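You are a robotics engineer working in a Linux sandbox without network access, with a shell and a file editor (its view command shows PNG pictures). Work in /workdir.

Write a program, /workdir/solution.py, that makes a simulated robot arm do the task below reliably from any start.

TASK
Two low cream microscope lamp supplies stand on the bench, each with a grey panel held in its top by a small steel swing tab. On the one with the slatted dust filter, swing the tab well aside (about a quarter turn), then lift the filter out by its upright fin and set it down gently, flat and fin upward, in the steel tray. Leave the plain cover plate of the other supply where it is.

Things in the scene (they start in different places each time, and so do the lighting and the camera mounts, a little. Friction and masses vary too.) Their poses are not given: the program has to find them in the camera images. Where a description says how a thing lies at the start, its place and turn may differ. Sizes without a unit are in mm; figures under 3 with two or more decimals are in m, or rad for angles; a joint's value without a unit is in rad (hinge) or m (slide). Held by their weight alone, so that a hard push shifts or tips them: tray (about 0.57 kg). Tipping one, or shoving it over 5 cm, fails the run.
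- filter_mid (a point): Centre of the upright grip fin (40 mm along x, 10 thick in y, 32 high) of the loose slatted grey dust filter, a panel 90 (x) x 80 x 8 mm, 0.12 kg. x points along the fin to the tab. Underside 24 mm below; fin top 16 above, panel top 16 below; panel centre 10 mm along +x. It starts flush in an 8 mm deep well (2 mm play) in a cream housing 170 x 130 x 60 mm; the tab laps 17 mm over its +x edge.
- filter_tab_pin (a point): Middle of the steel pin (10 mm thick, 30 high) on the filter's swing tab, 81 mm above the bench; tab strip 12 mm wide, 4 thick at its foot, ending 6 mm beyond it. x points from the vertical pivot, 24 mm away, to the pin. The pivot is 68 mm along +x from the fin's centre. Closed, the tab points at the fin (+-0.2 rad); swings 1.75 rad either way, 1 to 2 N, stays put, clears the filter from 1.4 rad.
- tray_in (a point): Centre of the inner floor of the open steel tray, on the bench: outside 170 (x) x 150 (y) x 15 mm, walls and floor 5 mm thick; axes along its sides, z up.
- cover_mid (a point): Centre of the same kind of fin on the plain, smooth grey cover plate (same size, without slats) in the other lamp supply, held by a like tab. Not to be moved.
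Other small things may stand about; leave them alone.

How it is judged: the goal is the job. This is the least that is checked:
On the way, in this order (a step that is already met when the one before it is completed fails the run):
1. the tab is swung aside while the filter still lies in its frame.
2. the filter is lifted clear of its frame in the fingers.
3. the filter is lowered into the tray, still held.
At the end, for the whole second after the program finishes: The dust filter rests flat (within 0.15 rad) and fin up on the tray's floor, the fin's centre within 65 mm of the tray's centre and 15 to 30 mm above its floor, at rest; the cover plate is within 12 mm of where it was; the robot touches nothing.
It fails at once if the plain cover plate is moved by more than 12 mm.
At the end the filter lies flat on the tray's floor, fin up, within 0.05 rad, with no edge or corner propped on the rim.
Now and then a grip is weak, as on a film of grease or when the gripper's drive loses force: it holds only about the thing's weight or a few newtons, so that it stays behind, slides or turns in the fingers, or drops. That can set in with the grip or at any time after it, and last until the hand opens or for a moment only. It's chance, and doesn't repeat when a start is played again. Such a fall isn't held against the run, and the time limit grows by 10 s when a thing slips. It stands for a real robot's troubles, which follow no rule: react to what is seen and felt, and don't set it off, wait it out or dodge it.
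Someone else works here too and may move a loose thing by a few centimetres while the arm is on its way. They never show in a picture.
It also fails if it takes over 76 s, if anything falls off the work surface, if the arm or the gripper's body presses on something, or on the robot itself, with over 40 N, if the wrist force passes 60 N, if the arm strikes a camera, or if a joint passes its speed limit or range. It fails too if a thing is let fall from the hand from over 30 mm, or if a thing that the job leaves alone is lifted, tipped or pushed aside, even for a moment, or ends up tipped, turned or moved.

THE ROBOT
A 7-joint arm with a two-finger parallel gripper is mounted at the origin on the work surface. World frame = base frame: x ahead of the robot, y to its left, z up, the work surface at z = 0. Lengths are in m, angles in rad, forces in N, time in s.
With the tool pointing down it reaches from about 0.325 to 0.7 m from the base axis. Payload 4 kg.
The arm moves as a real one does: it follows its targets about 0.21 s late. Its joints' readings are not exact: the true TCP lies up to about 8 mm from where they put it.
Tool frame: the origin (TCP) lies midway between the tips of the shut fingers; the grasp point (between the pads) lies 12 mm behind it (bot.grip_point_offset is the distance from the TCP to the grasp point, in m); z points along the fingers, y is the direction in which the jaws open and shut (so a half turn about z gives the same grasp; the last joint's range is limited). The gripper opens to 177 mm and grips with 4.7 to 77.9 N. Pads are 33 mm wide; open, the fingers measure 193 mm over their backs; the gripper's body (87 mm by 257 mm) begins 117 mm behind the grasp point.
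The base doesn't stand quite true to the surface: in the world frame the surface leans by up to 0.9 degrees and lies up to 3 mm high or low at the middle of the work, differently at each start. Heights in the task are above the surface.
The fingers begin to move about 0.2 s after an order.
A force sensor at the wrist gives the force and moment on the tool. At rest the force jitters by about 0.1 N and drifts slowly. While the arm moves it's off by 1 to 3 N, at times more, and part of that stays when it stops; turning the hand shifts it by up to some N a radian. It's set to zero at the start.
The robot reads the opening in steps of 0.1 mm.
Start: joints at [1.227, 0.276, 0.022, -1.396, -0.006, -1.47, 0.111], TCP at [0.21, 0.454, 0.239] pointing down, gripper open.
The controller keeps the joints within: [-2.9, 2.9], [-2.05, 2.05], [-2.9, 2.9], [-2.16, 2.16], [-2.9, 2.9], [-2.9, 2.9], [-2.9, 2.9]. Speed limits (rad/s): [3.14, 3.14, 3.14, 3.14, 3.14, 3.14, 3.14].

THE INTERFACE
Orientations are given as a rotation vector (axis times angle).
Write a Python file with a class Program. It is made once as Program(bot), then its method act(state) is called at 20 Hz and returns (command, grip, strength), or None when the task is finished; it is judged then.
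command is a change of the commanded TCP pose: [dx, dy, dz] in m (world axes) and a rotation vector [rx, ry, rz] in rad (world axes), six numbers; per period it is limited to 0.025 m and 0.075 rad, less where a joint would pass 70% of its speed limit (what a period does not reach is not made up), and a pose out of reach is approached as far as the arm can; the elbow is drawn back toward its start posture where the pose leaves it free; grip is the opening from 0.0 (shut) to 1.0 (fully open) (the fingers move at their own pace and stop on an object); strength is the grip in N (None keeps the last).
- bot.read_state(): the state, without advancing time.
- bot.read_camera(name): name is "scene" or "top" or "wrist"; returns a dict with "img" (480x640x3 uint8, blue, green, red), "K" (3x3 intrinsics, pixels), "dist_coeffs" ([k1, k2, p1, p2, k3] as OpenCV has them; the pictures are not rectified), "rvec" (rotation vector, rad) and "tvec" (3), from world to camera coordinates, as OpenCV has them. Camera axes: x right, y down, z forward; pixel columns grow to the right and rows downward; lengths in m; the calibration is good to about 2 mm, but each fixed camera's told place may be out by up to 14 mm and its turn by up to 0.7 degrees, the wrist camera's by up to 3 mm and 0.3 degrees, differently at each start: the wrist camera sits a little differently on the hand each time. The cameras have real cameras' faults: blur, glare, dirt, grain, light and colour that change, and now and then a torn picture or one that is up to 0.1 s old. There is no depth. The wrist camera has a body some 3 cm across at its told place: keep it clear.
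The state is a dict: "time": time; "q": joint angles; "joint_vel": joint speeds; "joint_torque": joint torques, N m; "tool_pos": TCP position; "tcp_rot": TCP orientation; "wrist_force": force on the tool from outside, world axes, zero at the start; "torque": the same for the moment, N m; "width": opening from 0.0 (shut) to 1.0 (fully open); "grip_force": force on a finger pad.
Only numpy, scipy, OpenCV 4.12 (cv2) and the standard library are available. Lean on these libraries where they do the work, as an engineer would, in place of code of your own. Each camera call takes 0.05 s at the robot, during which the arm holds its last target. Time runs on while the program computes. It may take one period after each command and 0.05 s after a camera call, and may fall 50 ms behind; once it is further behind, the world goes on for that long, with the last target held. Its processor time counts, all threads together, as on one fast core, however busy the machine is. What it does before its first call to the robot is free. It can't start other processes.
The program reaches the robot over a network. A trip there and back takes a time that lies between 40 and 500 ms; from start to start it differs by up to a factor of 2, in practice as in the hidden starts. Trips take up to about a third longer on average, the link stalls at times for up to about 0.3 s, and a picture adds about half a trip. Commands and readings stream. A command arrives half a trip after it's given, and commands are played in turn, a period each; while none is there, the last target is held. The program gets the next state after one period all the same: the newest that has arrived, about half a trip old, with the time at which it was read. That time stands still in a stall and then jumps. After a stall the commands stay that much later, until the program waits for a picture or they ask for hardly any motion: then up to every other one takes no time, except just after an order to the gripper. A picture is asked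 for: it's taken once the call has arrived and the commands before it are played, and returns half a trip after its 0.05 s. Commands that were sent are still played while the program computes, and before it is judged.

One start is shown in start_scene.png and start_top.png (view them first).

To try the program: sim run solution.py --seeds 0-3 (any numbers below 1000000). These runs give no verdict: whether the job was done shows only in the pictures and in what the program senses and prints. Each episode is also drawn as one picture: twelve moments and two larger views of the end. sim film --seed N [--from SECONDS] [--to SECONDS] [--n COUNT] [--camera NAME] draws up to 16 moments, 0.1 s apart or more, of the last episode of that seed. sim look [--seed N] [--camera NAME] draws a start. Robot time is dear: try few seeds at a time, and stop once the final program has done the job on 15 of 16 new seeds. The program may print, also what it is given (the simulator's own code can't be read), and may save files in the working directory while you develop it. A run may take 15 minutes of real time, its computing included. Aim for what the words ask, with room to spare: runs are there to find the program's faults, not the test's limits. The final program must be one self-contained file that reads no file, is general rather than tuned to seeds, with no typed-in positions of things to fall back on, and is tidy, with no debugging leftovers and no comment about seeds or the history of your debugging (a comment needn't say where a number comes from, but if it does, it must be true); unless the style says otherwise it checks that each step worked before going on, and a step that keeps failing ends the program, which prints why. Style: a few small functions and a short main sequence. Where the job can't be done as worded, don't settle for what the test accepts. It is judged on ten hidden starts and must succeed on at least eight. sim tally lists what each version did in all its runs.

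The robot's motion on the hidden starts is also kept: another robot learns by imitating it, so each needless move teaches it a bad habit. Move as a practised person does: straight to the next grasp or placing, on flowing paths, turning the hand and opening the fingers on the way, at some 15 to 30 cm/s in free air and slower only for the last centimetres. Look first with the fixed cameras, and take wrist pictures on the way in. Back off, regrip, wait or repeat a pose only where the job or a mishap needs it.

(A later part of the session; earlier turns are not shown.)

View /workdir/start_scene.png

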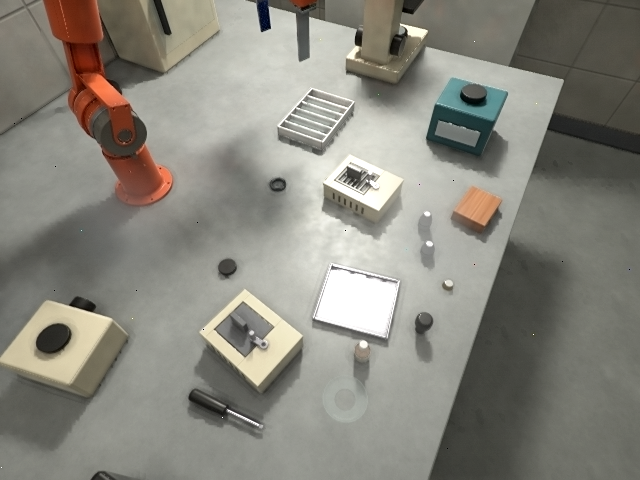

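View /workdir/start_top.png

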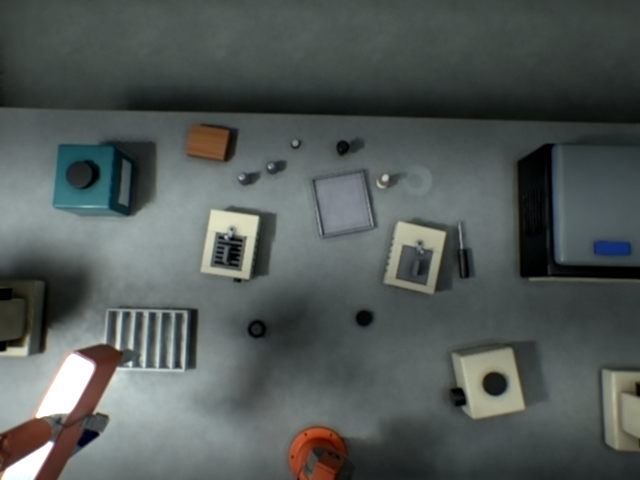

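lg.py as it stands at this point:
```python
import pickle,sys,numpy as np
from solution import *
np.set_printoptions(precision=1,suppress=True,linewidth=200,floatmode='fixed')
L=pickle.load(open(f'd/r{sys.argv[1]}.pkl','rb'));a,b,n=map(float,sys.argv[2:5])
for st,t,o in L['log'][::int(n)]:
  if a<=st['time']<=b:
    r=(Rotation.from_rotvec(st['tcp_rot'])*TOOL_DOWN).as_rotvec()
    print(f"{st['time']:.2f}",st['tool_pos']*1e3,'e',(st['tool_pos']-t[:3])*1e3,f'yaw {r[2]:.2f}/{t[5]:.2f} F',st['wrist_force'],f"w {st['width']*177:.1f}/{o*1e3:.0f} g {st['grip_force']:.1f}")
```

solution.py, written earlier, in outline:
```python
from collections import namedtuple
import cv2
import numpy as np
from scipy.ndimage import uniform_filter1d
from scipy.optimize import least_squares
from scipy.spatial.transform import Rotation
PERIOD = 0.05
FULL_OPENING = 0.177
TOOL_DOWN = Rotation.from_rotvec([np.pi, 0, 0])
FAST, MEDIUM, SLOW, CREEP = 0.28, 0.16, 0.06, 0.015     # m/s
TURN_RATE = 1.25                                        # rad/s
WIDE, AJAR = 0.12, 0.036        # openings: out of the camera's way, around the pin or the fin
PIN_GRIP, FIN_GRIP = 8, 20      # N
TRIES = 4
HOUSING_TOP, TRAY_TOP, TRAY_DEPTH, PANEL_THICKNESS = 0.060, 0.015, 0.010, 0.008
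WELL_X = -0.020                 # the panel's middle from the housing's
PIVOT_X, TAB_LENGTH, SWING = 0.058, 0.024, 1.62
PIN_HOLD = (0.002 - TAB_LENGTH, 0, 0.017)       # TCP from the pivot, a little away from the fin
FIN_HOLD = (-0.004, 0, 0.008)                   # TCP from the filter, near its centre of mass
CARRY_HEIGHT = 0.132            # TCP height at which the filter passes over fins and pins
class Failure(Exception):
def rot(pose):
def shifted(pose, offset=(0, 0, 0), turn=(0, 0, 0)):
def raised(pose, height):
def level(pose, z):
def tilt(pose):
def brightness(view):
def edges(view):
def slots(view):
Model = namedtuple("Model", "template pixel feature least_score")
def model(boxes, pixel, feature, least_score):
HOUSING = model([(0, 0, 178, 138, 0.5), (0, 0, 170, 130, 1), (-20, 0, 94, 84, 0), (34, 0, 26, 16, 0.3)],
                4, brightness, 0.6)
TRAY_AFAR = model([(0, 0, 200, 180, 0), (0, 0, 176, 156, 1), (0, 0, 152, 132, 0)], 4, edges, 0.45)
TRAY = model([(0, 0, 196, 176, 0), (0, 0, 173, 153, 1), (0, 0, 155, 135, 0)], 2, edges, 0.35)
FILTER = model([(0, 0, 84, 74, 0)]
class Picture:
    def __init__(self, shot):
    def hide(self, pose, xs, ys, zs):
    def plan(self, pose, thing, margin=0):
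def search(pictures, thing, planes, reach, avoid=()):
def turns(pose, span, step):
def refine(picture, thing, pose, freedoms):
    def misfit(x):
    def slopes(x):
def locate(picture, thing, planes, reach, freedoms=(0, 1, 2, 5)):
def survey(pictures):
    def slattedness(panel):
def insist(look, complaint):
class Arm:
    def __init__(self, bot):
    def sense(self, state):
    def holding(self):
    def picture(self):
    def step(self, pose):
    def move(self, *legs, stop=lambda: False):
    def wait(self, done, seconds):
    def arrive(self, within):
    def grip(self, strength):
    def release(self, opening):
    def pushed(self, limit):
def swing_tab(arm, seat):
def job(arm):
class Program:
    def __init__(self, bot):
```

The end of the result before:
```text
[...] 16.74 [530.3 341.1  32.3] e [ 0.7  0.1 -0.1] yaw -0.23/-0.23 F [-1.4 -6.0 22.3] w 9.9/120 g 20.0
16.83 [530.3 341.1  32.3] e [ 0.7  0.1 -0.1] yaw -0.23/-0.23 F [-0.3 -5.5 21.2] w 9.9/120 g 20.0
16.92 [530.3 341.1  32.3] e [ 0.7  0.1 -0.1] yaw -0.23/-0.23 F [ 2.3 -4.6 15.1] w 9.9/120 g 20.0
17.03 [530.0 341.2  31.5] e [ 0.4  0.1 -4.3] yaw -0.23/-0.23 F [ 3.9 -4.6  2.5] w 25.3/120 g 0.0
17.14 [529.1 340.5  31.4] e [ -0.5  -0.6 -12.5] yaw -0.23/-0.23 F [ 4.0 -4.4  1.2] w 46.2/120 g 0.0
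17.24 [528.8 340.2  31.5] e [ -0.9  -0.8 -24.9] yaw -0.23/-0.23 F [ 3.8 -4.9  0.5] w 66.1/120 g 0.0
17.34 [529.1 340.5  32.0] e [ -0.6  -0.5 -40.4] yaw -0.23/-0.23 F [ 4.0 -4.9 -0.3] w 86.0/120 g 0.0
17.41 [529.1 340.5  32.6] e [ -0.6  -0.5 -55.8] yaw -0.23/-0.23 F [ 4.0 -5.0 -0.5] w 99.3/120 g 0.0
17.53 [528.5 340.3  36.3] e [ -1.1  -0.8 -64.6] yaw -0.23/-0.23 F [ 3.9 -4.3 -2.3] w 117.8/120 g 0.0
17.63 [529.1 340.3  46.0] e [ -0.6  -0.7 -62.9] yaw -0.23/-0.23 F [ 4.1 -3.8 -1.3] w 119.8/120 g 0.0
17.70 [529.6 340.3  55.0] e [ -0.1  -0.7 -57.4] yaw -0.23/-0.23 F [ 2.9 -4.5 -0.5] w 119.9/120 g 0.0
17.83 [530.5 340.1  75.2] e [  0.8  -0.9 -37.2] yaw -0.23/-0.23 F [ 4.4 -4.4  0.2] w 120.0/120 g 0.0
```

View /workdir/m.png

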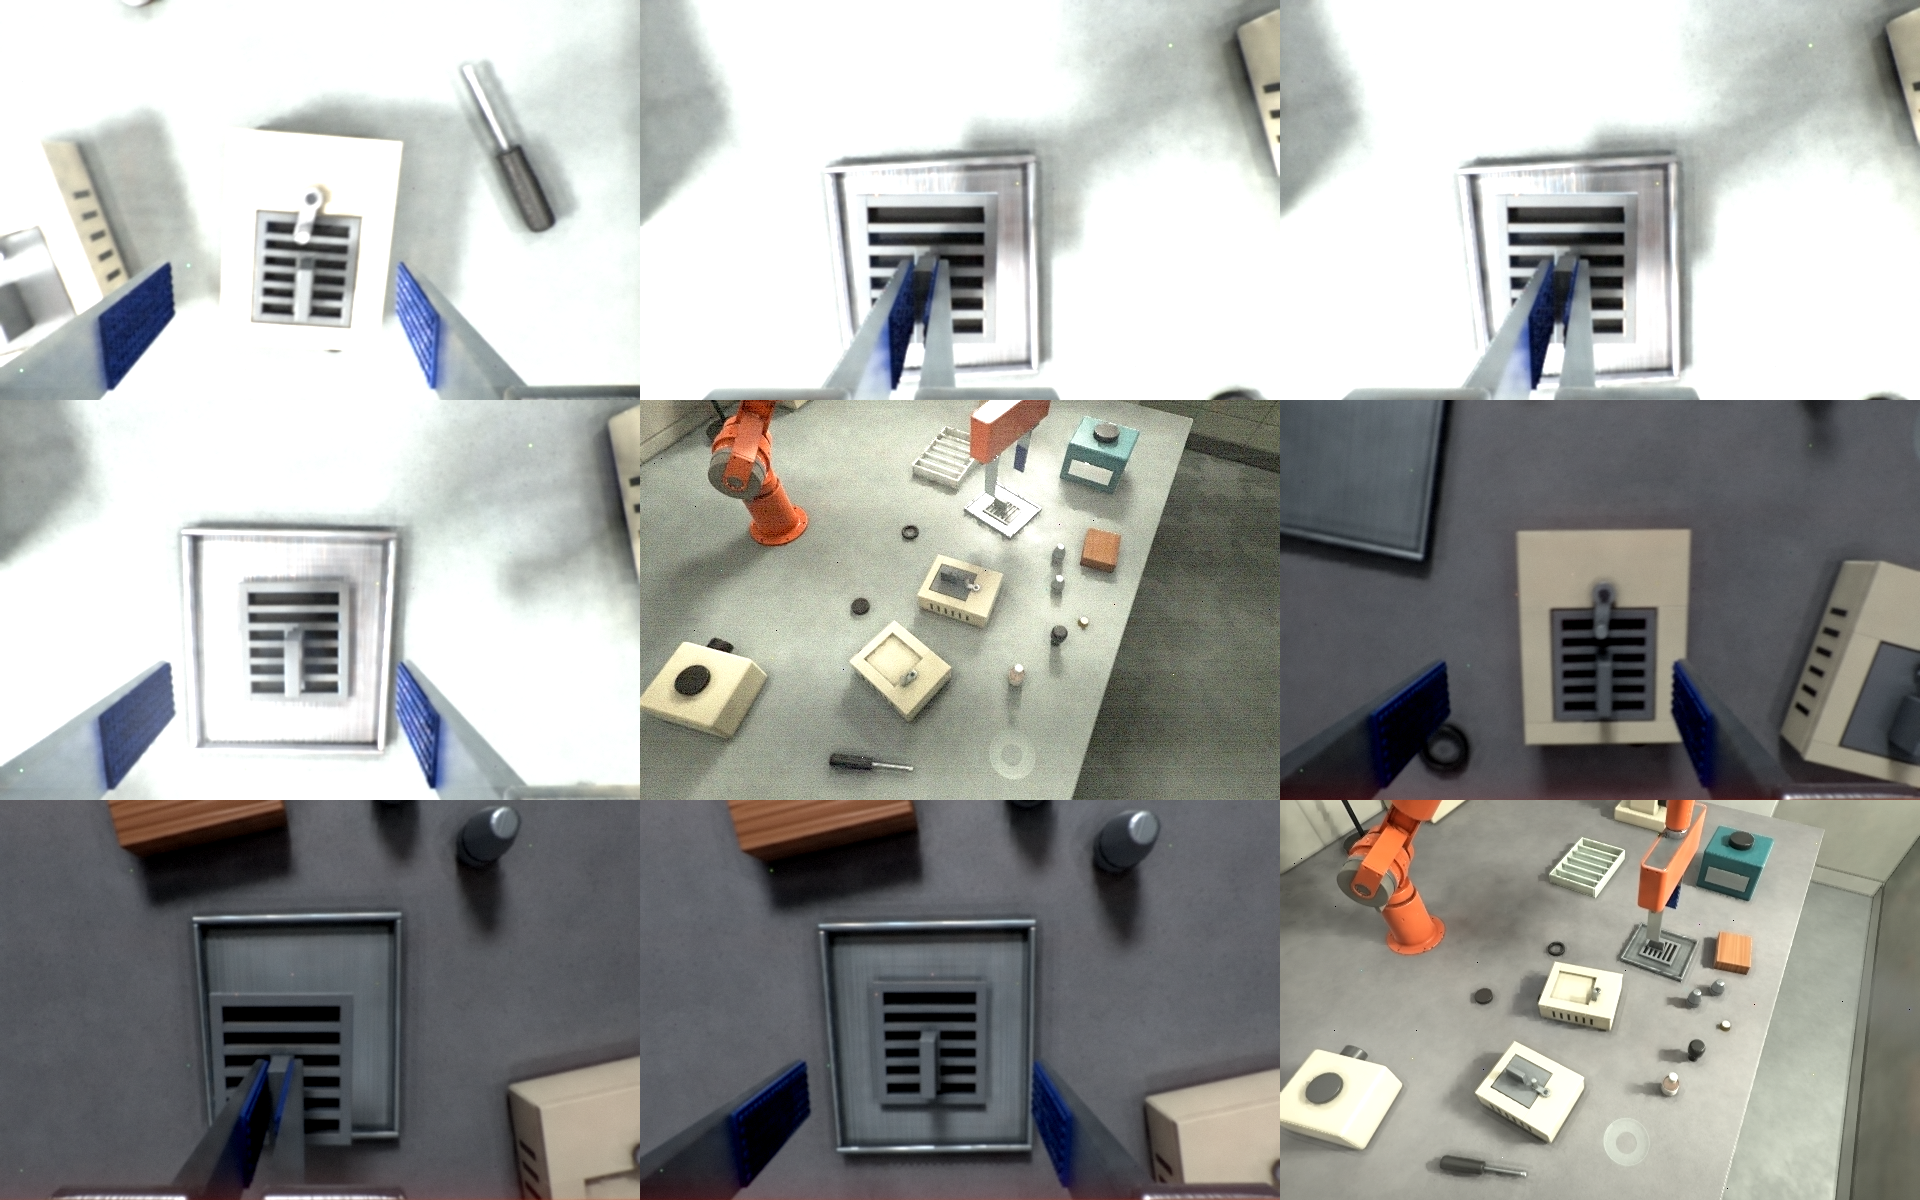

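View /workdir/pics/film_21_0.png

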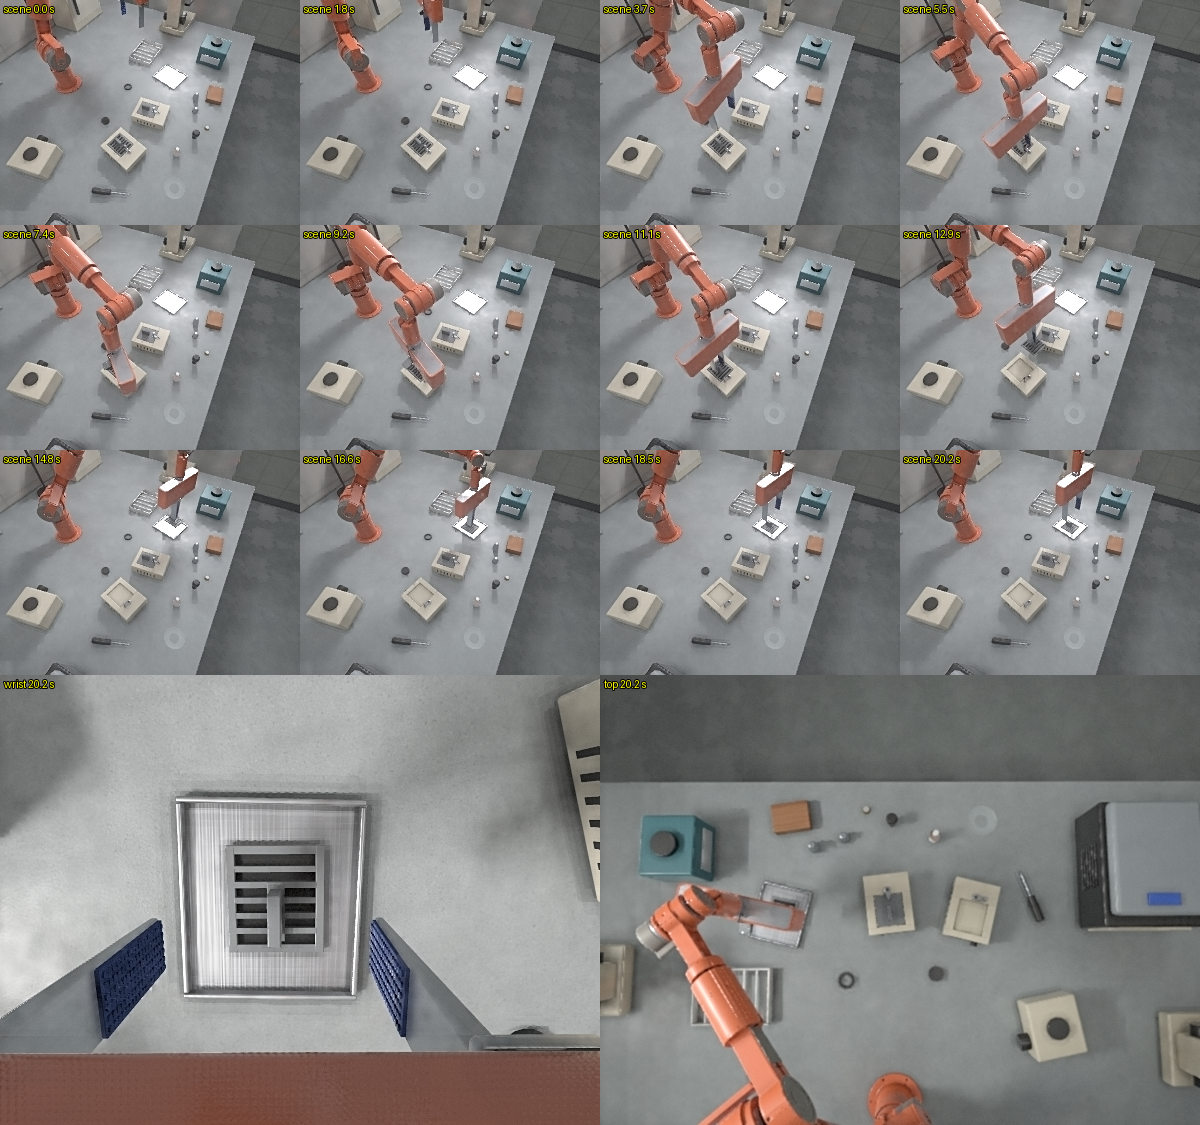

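```bash
cd /workdir; python3 - <<'E'
import pickle,numpy as np,glob
from solution import *
np.set_printoptions(precision=1,suppress=True,linewidth=200,floatmode='fixed')
q0=np.array([1.227, 0.276, 0.022, -1.396, -0.006, -1.47, 0.111])
for i in range(16):
    st=pickle.load(open(f'd/s{i}.pkl','rb'))['st'];print(i,(st['tool_pos']-[.21,.454,.239])*1e3,(st['q']-q0)*1e3,Rotation.from_rotvec(st['tcp_rot']).apply([0,0,1e3])[:2])
L=pickle.load(open('d/r61227.pkl','rb'));M=pickle.load(open('d/r03700.pkl','rb'))
z=lambda c:cv2.resize(c[1]['img'][100:400,150:450],None,fx=2.5,fy=2.5,interpolation=cv2.INTER_CUBIC)
cv2.imwrite('m.png',np.vstack([np.hstack([z(L['shots'][4]),z(L['shots'][5])]),np.hstack([z(M['shots'][3]),z(M['shots'][4])])]))
E
python3 lg.py 03700 0 15 3 | awk 'NR<3||NR>14'
```

View /workdir/m.png

```text
0 [-2.6  1.8 -2.8] [ 0.7  3.8  4.1 -0.3  2.0  2.1  0.5] [-3.8 -1.2]
1 [-3.1 -0.3 -4.0] [ 1.9  3.8  4.2 -4.0 -0.1  0.4  0.1] [-3.5 -7.0]
2 [-3.1  2.1 -2.8] [ 1.7  3.8  4.1 -0.3  2.0  2.2  0.8] [-3.8 -1.1]
3 [-0.7  1.0 -0.7] [-2.0 -0.3  4.0 -0.3  0.1  2.2  2.1] [-0.6  2.1]
4 [-3.3  1.4 -2.8] [ 1.8  3.8  4.1 -0.3  2.0  0.3  0.3] [-4.3 -2.9]
5 [-2.6  1.9 -2.8] [ 0.7  3.8  4.1 -0.3  2.0  2.2  0.6] [-3.8 -1.2]
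6 [-3.3  1.9 -0.8] [ 1.8 -0.3  4.2 -0.3  2.0  1.5  0.1] [-2.6  2.0]
7 [-1.5  1.3 -2.8] [-1.8  3.9  4.0 -0.3  2.0  2.2  1.4] [-3.8 -1.1]
8 [-2.5  1.3 -0.7] [ 1.8 -0.3  4.1 -0.3 -0.2  0.9  0.5] [-0.8  0.8]
9 [-2.9  0.6 -2.7] [ 1.9  3.8  4.2 -0.3 -0.1 -1.3  0.1] [-2.9 -5.1]
10 [-3.2  2.1 -2.8] [ 1.8  3.8  4.1 -0.3  2.0  2.1 -0.1] [-3.8 -1.2]
11 [-2.3 -1.2 -2.2] [-1.8 -0.3  4.0 -4.2  1.9 -0.4  1.7] [-4.3 -3.5]
12 [-2.1 -0.9 -4.1] [-1.9  3.7  4.0 -4.1  1.9  0.3  1.9] [-5.4 -6.4]
13 [-2.9  0.3 -4.0] [ 1.9  3.8  4.1 -4.0 -0.1  2.1  0.4] [-3.0 -5.4]
14 [-0.8  0.9 -2.7] [-1.8  3.8  4.1 -0.3 -0.1  1.6  1.0] [-1.9 -2.4]
15 [-3.0  2.0 -2.8] [ 1.6  3.8  4.1 -0.3  2.0  2.2  0.7] [-3.8 -1.2]
0.00 [206.9 453.7 235.0] e [-1.2  1.6  0.3] yaw 1.14/1.14 F [0.0 0.0 0.0] w 177.0/120 g 0.0
0.72 [206.8 453.7 234.9] e [-11.8  16.0   2.7] yaw 1.14/1.11 F [-0.2  0.3 -0.7] w 177.0/120 g 0.0
2.67 [473.2  89.8 176.4] e [-50.3  67.3  15.6] yaw 0.35/0.21 F [-2.6  0.0  1.1] w 120.0/120 g 0.0
2.83 [497.9  56.2 170.8] e [-29.1  38.5  10.8] yaw 0.28/0.20 F [-2.7 -0.6  0.2] w 120.0/120 g 0.0
3.18 [527.2  17.7 164.5] e [-1.7  1.3 11.0] yaw 0.20/0.20 F [-2.9 -0.5 -0.5] w 120.0/36 g 0.0
3.33 [528.8  18.1 163.6] e [-4.8  5.0 26.1] yaw 0.19/0.22 F [-3.4 -0.3 -0.4] w 120.0/36 g 0.0
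3.48 [531.4  18.9 160.3] e [-6.7  9.0 41.2] yaw 0.20/0.23 F [-2.2 -0.2  0.0] w 109.1/36 g 0.0
3.64 [535.2  16.2 147.0] e [-4.6  7.5 40.4] yaw 0.21/0.23 F [-2.5 -0.6 -1.2] w 78.7/36 g 0.0
3.79 [539.1  12.1 129.9] e [-0.7  3.4 32.3] yaw 0.22/0.23 F [-2.4 -0.2 -0.4] w 48.9/36 g 0.0
3.93 [541.4   9.4 116.5] e [ 1.6  0.7 27.7] yaw 0.22/0.23 F [-3.5 -0.2 -1.6] w 36.7/36 g 0.0
4.08 [542.4   7.6 105.9] e [ 2.6 -1.1 22.9] yaw 0.22/0.23 F [-2.9 -0.2 -0.7] w 36.1/36 g 0.0
4.23 [542.6   8.1  96.7] e [ 2.8 -0.6 15.6] yaw 0.22/0.23 F [-2.7 -0.6 -0.8] w 36.1/36 g 0.0
4.39 [542.6   8.7  89.4] e [ 2.8 -0.0  8.4] yaw 0.22/0.23 F [-3.2 -0.3 -0.2] w 36.1/0 g 0.0
4.53 [542.6   8.9  86.2] e [2.8 0.2 5.1] yaw 0.22/0.23 F [-2.9 -0.3 -0.5] w 36.1/0 g 0.0
4.69 [542.5   8.9  84.3] e [2.7 0.2 3.2] yaw 0.22/0.23 F [-2.9 -0.6 -0.5] w 25.1/0 g 0.0
4.83 [542.3   8.8  83.5] e [0.4 0.5 0.5] yaw 0.22/0.25 F [-4.4  0.1  4.9] w 9.7/0 g 7.8
4.98 [542.3   8.8  83.5] e [0.7 2.8 1.6] yaw 0.22/0.36 F [-3.6 -0.8  2.6] w 9.7/0 g 8.0
5.12 [542.3   8.8  83.5] e [-0.1  6.3  2.4] yaw 0.23/0.54 F [-3.0 -0.2  2.0] w 9.7/0 g 8.0
5.29 [542.6   7.0  83.5] e [-2.3  7.8  2.4] yaw 0.32/0.72 F [-3.2 -1.1  4.3] w 9.7/0 g 8.0
5.42 [543.4   4.4  83.4] e [-4.5  7.9  2.3] yaw 0.45/0.91 F [-3.8 -0.8  6.6] w 9.7/0 g 8.0
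5.58 [545.2   0.7  83.4] e [-6.1  6.4  2.3] yaw 0.64/1.10 F [-5.0 -0.3  9.5] w 9.7/0 g 8.0
5.73 [547.7  -2.7  83.3] e [-7.4  4.5  2.2] yaw 0.83/1.29 F [-4.9  0.9 10.7] w 9.7/0 g 8.1
5.88 [550.4  -5.2  83.1] e [-8.8  2.8  2.0] yaw 1.01/1.47 F [-2.9  0.4 13.4] w 9.7/0 g 8.1
6.03 [553.3  -7.0  83.2] e [-9.9  1.0  2.1] yaw 1.18/1.66 F [-1.3 -0.0  9.5] w 9.7/0 g 8.1
6.17 [556.5  -8.2  83.4] e [-9.6 -0.6  2.3] yaw 1.36/1.80 F [-0.5  0.0  3.0] w 9.7/0 g 8.0
6.34 [560.7  -9.1  83.3] e [-6.6 -1.7  2.2] yaw 1.56/1.85 F [-0.7  0.1  1.5] w 9.7/0 g 8.0
6.49 [563.9  -9.2  83.3] e [-3.4 -1.8  2.2] yaw 1.72/1.85 F [0.6 0.4 1.6] w 9.7/36 g 8.0
6.64 [565.7  -9.0  83.3] e [-1.6 -1.6  2.2] yaw 1.80/1.85 F [0.3 1.2 2.1] w 9.7/36 g 8.0
6.78 [566.5  -8.9  83.2] e [-0.8 -1.5  2.1] yaw 1.83/1.85 F [-0.6  1.5  2.8] w 9.7/36 g 8.0
6.94 [567.5  -6.9  82.3] e [ 0.2  0.5 -2.2] yaw 1.85/1.85 F [ 1.3  2.5 -0.3] w 28.1/36 g 0.0
7.09 [567.8  -5.5  82.2] e [  0.8   1.9 -15.4] yaw 1.85/1.84 F [ 1.3  2.6 -0.5] w 35.7/36 g 0.0
7.23 [567.5  -6.5  83.8] e [  3.3   0.7 -27.6] yaw 1.85/1.77 F [ 1.2  1.8 -0.9] w 35.9/36 g 0.0
7.38 [566.6  -7.1  90.4] e [  8.6  -0.6 -25.7] yaw 1.85/1.62 F [ 0.7  1.8 -0.9] w 35.9/36 g 0.0
7.53 [565.6  -7.9 104.1] e [ 15.3  -2.3 -12.0] yaw 1.80/1.44 F [ 1.2  1.8 -0.4] w 36.1/36 g 0.0
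7.67 [561.6  -8.3 112.5] e [19.0 -3.5 -3.6] yaw 1.70/1.25 F [ 0.9  0.6 -0.5] w 36.1/36 g 0.0
7.82 [557.8  -7.7 117.2] e [22.9 -3.7  1.1] yaw 1.55/1.06 F [0.3 1.5 1.2] w 36.1/36 g 0.0
7.99 [547.8  -6.7 118.0] e [20.6 -3.5  1.9] yaw 1.34/0.87 F [0.1 1.0 0.8] w 36.1/36 g 0.0
8.14 [540.2  -5.8 118.2] e [20.7 -3.4  2.1] yaw 1.15/0.69 F [0.2 0.5 0.1] w 36.1/36 g 0.0
8.29 [532.6  -4.9 118.3] e [20.7 -3.3  2.2] yaw 0.96/0.50 F [-1.4  0.3  0.5] w 36.1/36 g 0.0
8.43 [525.3  -4.1 118.4] e [20.3 -3.2  3.3] yaw 0.78/0.33 F [-0.8 -0.1 -0.4] w 36.1/36 g 0.0
8.59 [517.3  -3.1 118.4] e [15.8 -2.7  8.1] yaw 0.58/0.24 F [-2.1  0.3 -0.7] w 36.1/36 g 0.0
8.73 [510.7  -2.2 117.9] e [ 9.8 -1.8 15.9] yaw 0.42/0.23 F [-1.8 -0.8 -0.7] w 36.1/36 g 0.0
8.88 [505.8  -0.3 114.8] e [ 5.0  0.1 21.8] yaw 0.30/0.23 F [-2.9 -1.0 -0.4] w 36.1/36 g 0.0
9.03 [504.0   0.3 109.6] e [ 3.1  0.6 25.6] yaw 0.25/0.23 F [-2.8 -0.9 -0.6] w 36.1/36 g 0.0
9.18 [502.6  -0.3 101.2] e [ 1.7  0.0 24.9] yaw 0.23/0.23 F [-2.8 -0.2 -0.1] w 36.1/36 g 0.0
9.32 [501.8   0.4  91.5] e [ 0.9  0.7 19.0] yaw 0.23/0.23 F [-3.2 -0.2 -0.1] w 36.1/36 g 0.0
9.48 [501.3   0.4  82.0] e [0.4 0.8 9.9] yaw 0.23/0.23 F [-2.9 -0.3 -0.7] w 36.1/0 g 0.0
9.63 [501.2  -0.0  76.3] e [0.3 0.4 4.2] yaw 0.23/0.23 F [-3.2 -0.4 -0.4] w 36.1/0 g 0.0
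9.79 [501.2  -0.2  74.0] e [0.3 0.1 1.9] yaw 0.23/0.23 F [-3.2 -0.5  0.0] w 33.7/0 g 0.0
9.93 [501.3  -1.2  73.4] e [ 0.0  0.0 -0.4] yaw 0.23/0.23 F [-3.6 -3.8  1.2] w 9.9/0 g 17.4
10.07 [501.5  -1.6  73.2] e [ 0.2 -0.4 -4.4] yaw 0.23/0.23 F [-5.8 -0.4 11.0] w 9.9/0 g 20.0
10.22 [501.5  -1.7  73.2] e [  0.2  -0.4 -16.4] yaw 0.23/0.23 F [-6.9 -0.6 11.2] w 9.9/0 g 20.0
10.38 [501.4  -1.5  73.5] e [ -0.1  -0.6 -35.6] yaw 0.23/0.23 F [-2.4 -0.5 -2.2] w 9.9/0 g 20.0
10.53 [499.7  -1.5  81.3] e [ -7.4 -12.4 -44.4] yaw 0.23/0.22 F [-3.1 -1.1 -2.9] w 9.9/0 g 20.0
10.67 [499.2  -0.5  96.5] e [-20.9 -39.5 -35.5] yaw 0.23/0.19 F [-4.3 -0.6 -1.6] w 9.9/0 g 20.0
10.84 [504.3   6.2 117.1] e [-33.7 -70.8 -14.9] yaw 0.22/0.16 F [-4.2 -0.7 -0.8] w 9.9/0 g 20.0
10.98 [514.8  25.7 129.3] e [-41.1 -89.3  -2.7] yaw 0.20/0.12 F [-3.0 -1.6 -0.2] w 9.9/0 g 20.0
11.14 [531.0  59.9 133.5] e [-42.7 -93.2   1.5] yaw 0.17/0.09 F [-3.2 -0.4 -1.9] w 9.9/0 g 20.0
11.28 [546.3  92.4 134.4] e [-45.1 -98.7   2.4] yaw 0.14/0.06 F [-3.0  0.5 -1.3] w 9.9/0 g 20.0
11.43 [565.1 132.2 134.8] e [-43.0 -94.4   4.4] yaw 0.10/0.02 F [-4.1 -1.2 -2.7] w 9.9/0 g 20.0
11.58 [583.0 170.4 135.0] e [-34.8 -76.9  15.6] yaw 0.07/0.00 F [-4.3  0.2 -1.4] w 9.9/0 g 20.0
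11.73 [599.7 208.4 134.0] e [-20.3 -43.6  32.3] yaw 0.04/-0.00 F [-2.9 -0.8 -1.1] w 9.9/0 g 20.0
11.88 [612.9 237.3 126.8] e [ -7.1 -14.7  35.5] yaw 0.02/-0.00 F [-3.8  1.3 -0.0] w 9.9/0 g 20.0
12.03 [616.8 248.7 111.6] e [-3.3 -3.1 22.7] yaw 0.01/0.00 F [-3.1 -0.0 -2.0] w 9.9/0 g 20.0
12.40 [619.1 252.5  91.9] e [-2.5  2.5 13.0] yaw 0.00/0.00 F [-4.3 -0.7 -1.3] w 9.9/0 g 20.0
12.55 [619.6 253.3  89.5] e [-4.5  6.3 29.2] yaw 0.00/0.00 F [-3.4  0.0 -0.6] w 9.9/0 g 20.0
12.70 [620.8 252.4  81.8] e [-4.9  7.4 37.5] yaw 0.00/0.00 F [-4.0  0.0 -0.0] w 9.9/0 g 20.0
12.85 [622.7 249.4  67.2] e [-3.3  4.7 33.0] yaw 0.00/0.00 F [-3.5  0.3 -1.5] w 9.9/0 g 20.0
13.00 [624.6 246.9  51.9] e [-1.4  2.2 23.8] yaw 0.00/0.00 F [-3.7 -1.0 -1.0] w 9.9/0 g 20.0
13.13 [625.4 245.9  40.9] e [-0.6  1.2 15.0] yaw 0.00/0.00 F [-3.3  0.4 -1.0] w 9.9/0 g 20.0
13.29 [625.7 245.7  32.1] e [-0.3  1.0  6.9] yaw 0.00/0.00 F [-3.3  0.4 -1.7] w 9.9/0 g 20.0
13.45 [625.8 245.6  27.6] e [-0.2  1.0  4.0] yaw 0.01/0.00 F [-3.7 -0.2 -1.4] w 9.9/0 g 20.0
13.61 [625.9 245.7  25.9] e [-0.1  1.0  4.5] yaw 0.01/0.00 F [-3.5 -0.2 -1.6] w 9.9/0 g 20.0
13.76 [625.9 245.6  24.3] e [-0.1  1.0  5.2] yaw 0.00/0.00 F [-3.4  0.2 -1.6] w 9.9/0 g 20.0
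13.91 [626.4 245.6  23.8] e [ 0.4  0.9 -0.0] yaw 0.00/0.00 F [-5.2  0.1  7.1] w 9.9/120 g 20.0
14.06 [626.9 245.6  23.7] e [ 0.9  1.0 -0.1] yaw 0.00/0.00 F [-6.7 -0.1 14.6] w 9.9/120 g 20.0
14.19 [627.1 245.7  23.7] e [ 1.0  1.0 -0.1] yaw 0.01/0.00 F [-6.8 -0.3 15.7] w 9.9/120 g 20.0
14.35 [627.0 246.1  22.6] e [ 0.9  1.4 -4.7] yaw 0.00/0.00 F [-3.7 -0.2  1.2] w 26.8/120 g 0.0
14.50 [625.9 245.7  21.9] e [ -0.1   1.0 -19.0] yaw 0.00/0.00 F [-3.6  0.5 -2.0] w 56.1/120 g 0.0
14.65 [623.8 244.7  22.3] e [ -2.2  -0.0 -41.5] yaw 0.00/0.00 F [-3.3 -0.0 -0.6] w 86.0/120 g 0.0
14.80 [623.8 244.7  31.9] e [ -2.2   0.1 -54.8] yaw 0.00/0.00 F [-3.1 -0.2 -1.0] w 114.7/120 g 0.0
14.95 [625.3 245.3  52.2] e [ -0.7   0.7 -48.2] yaw 0.00/0.00 F [-4.0 -0.7 -1.2] w 119.8/120 g 0.0
```

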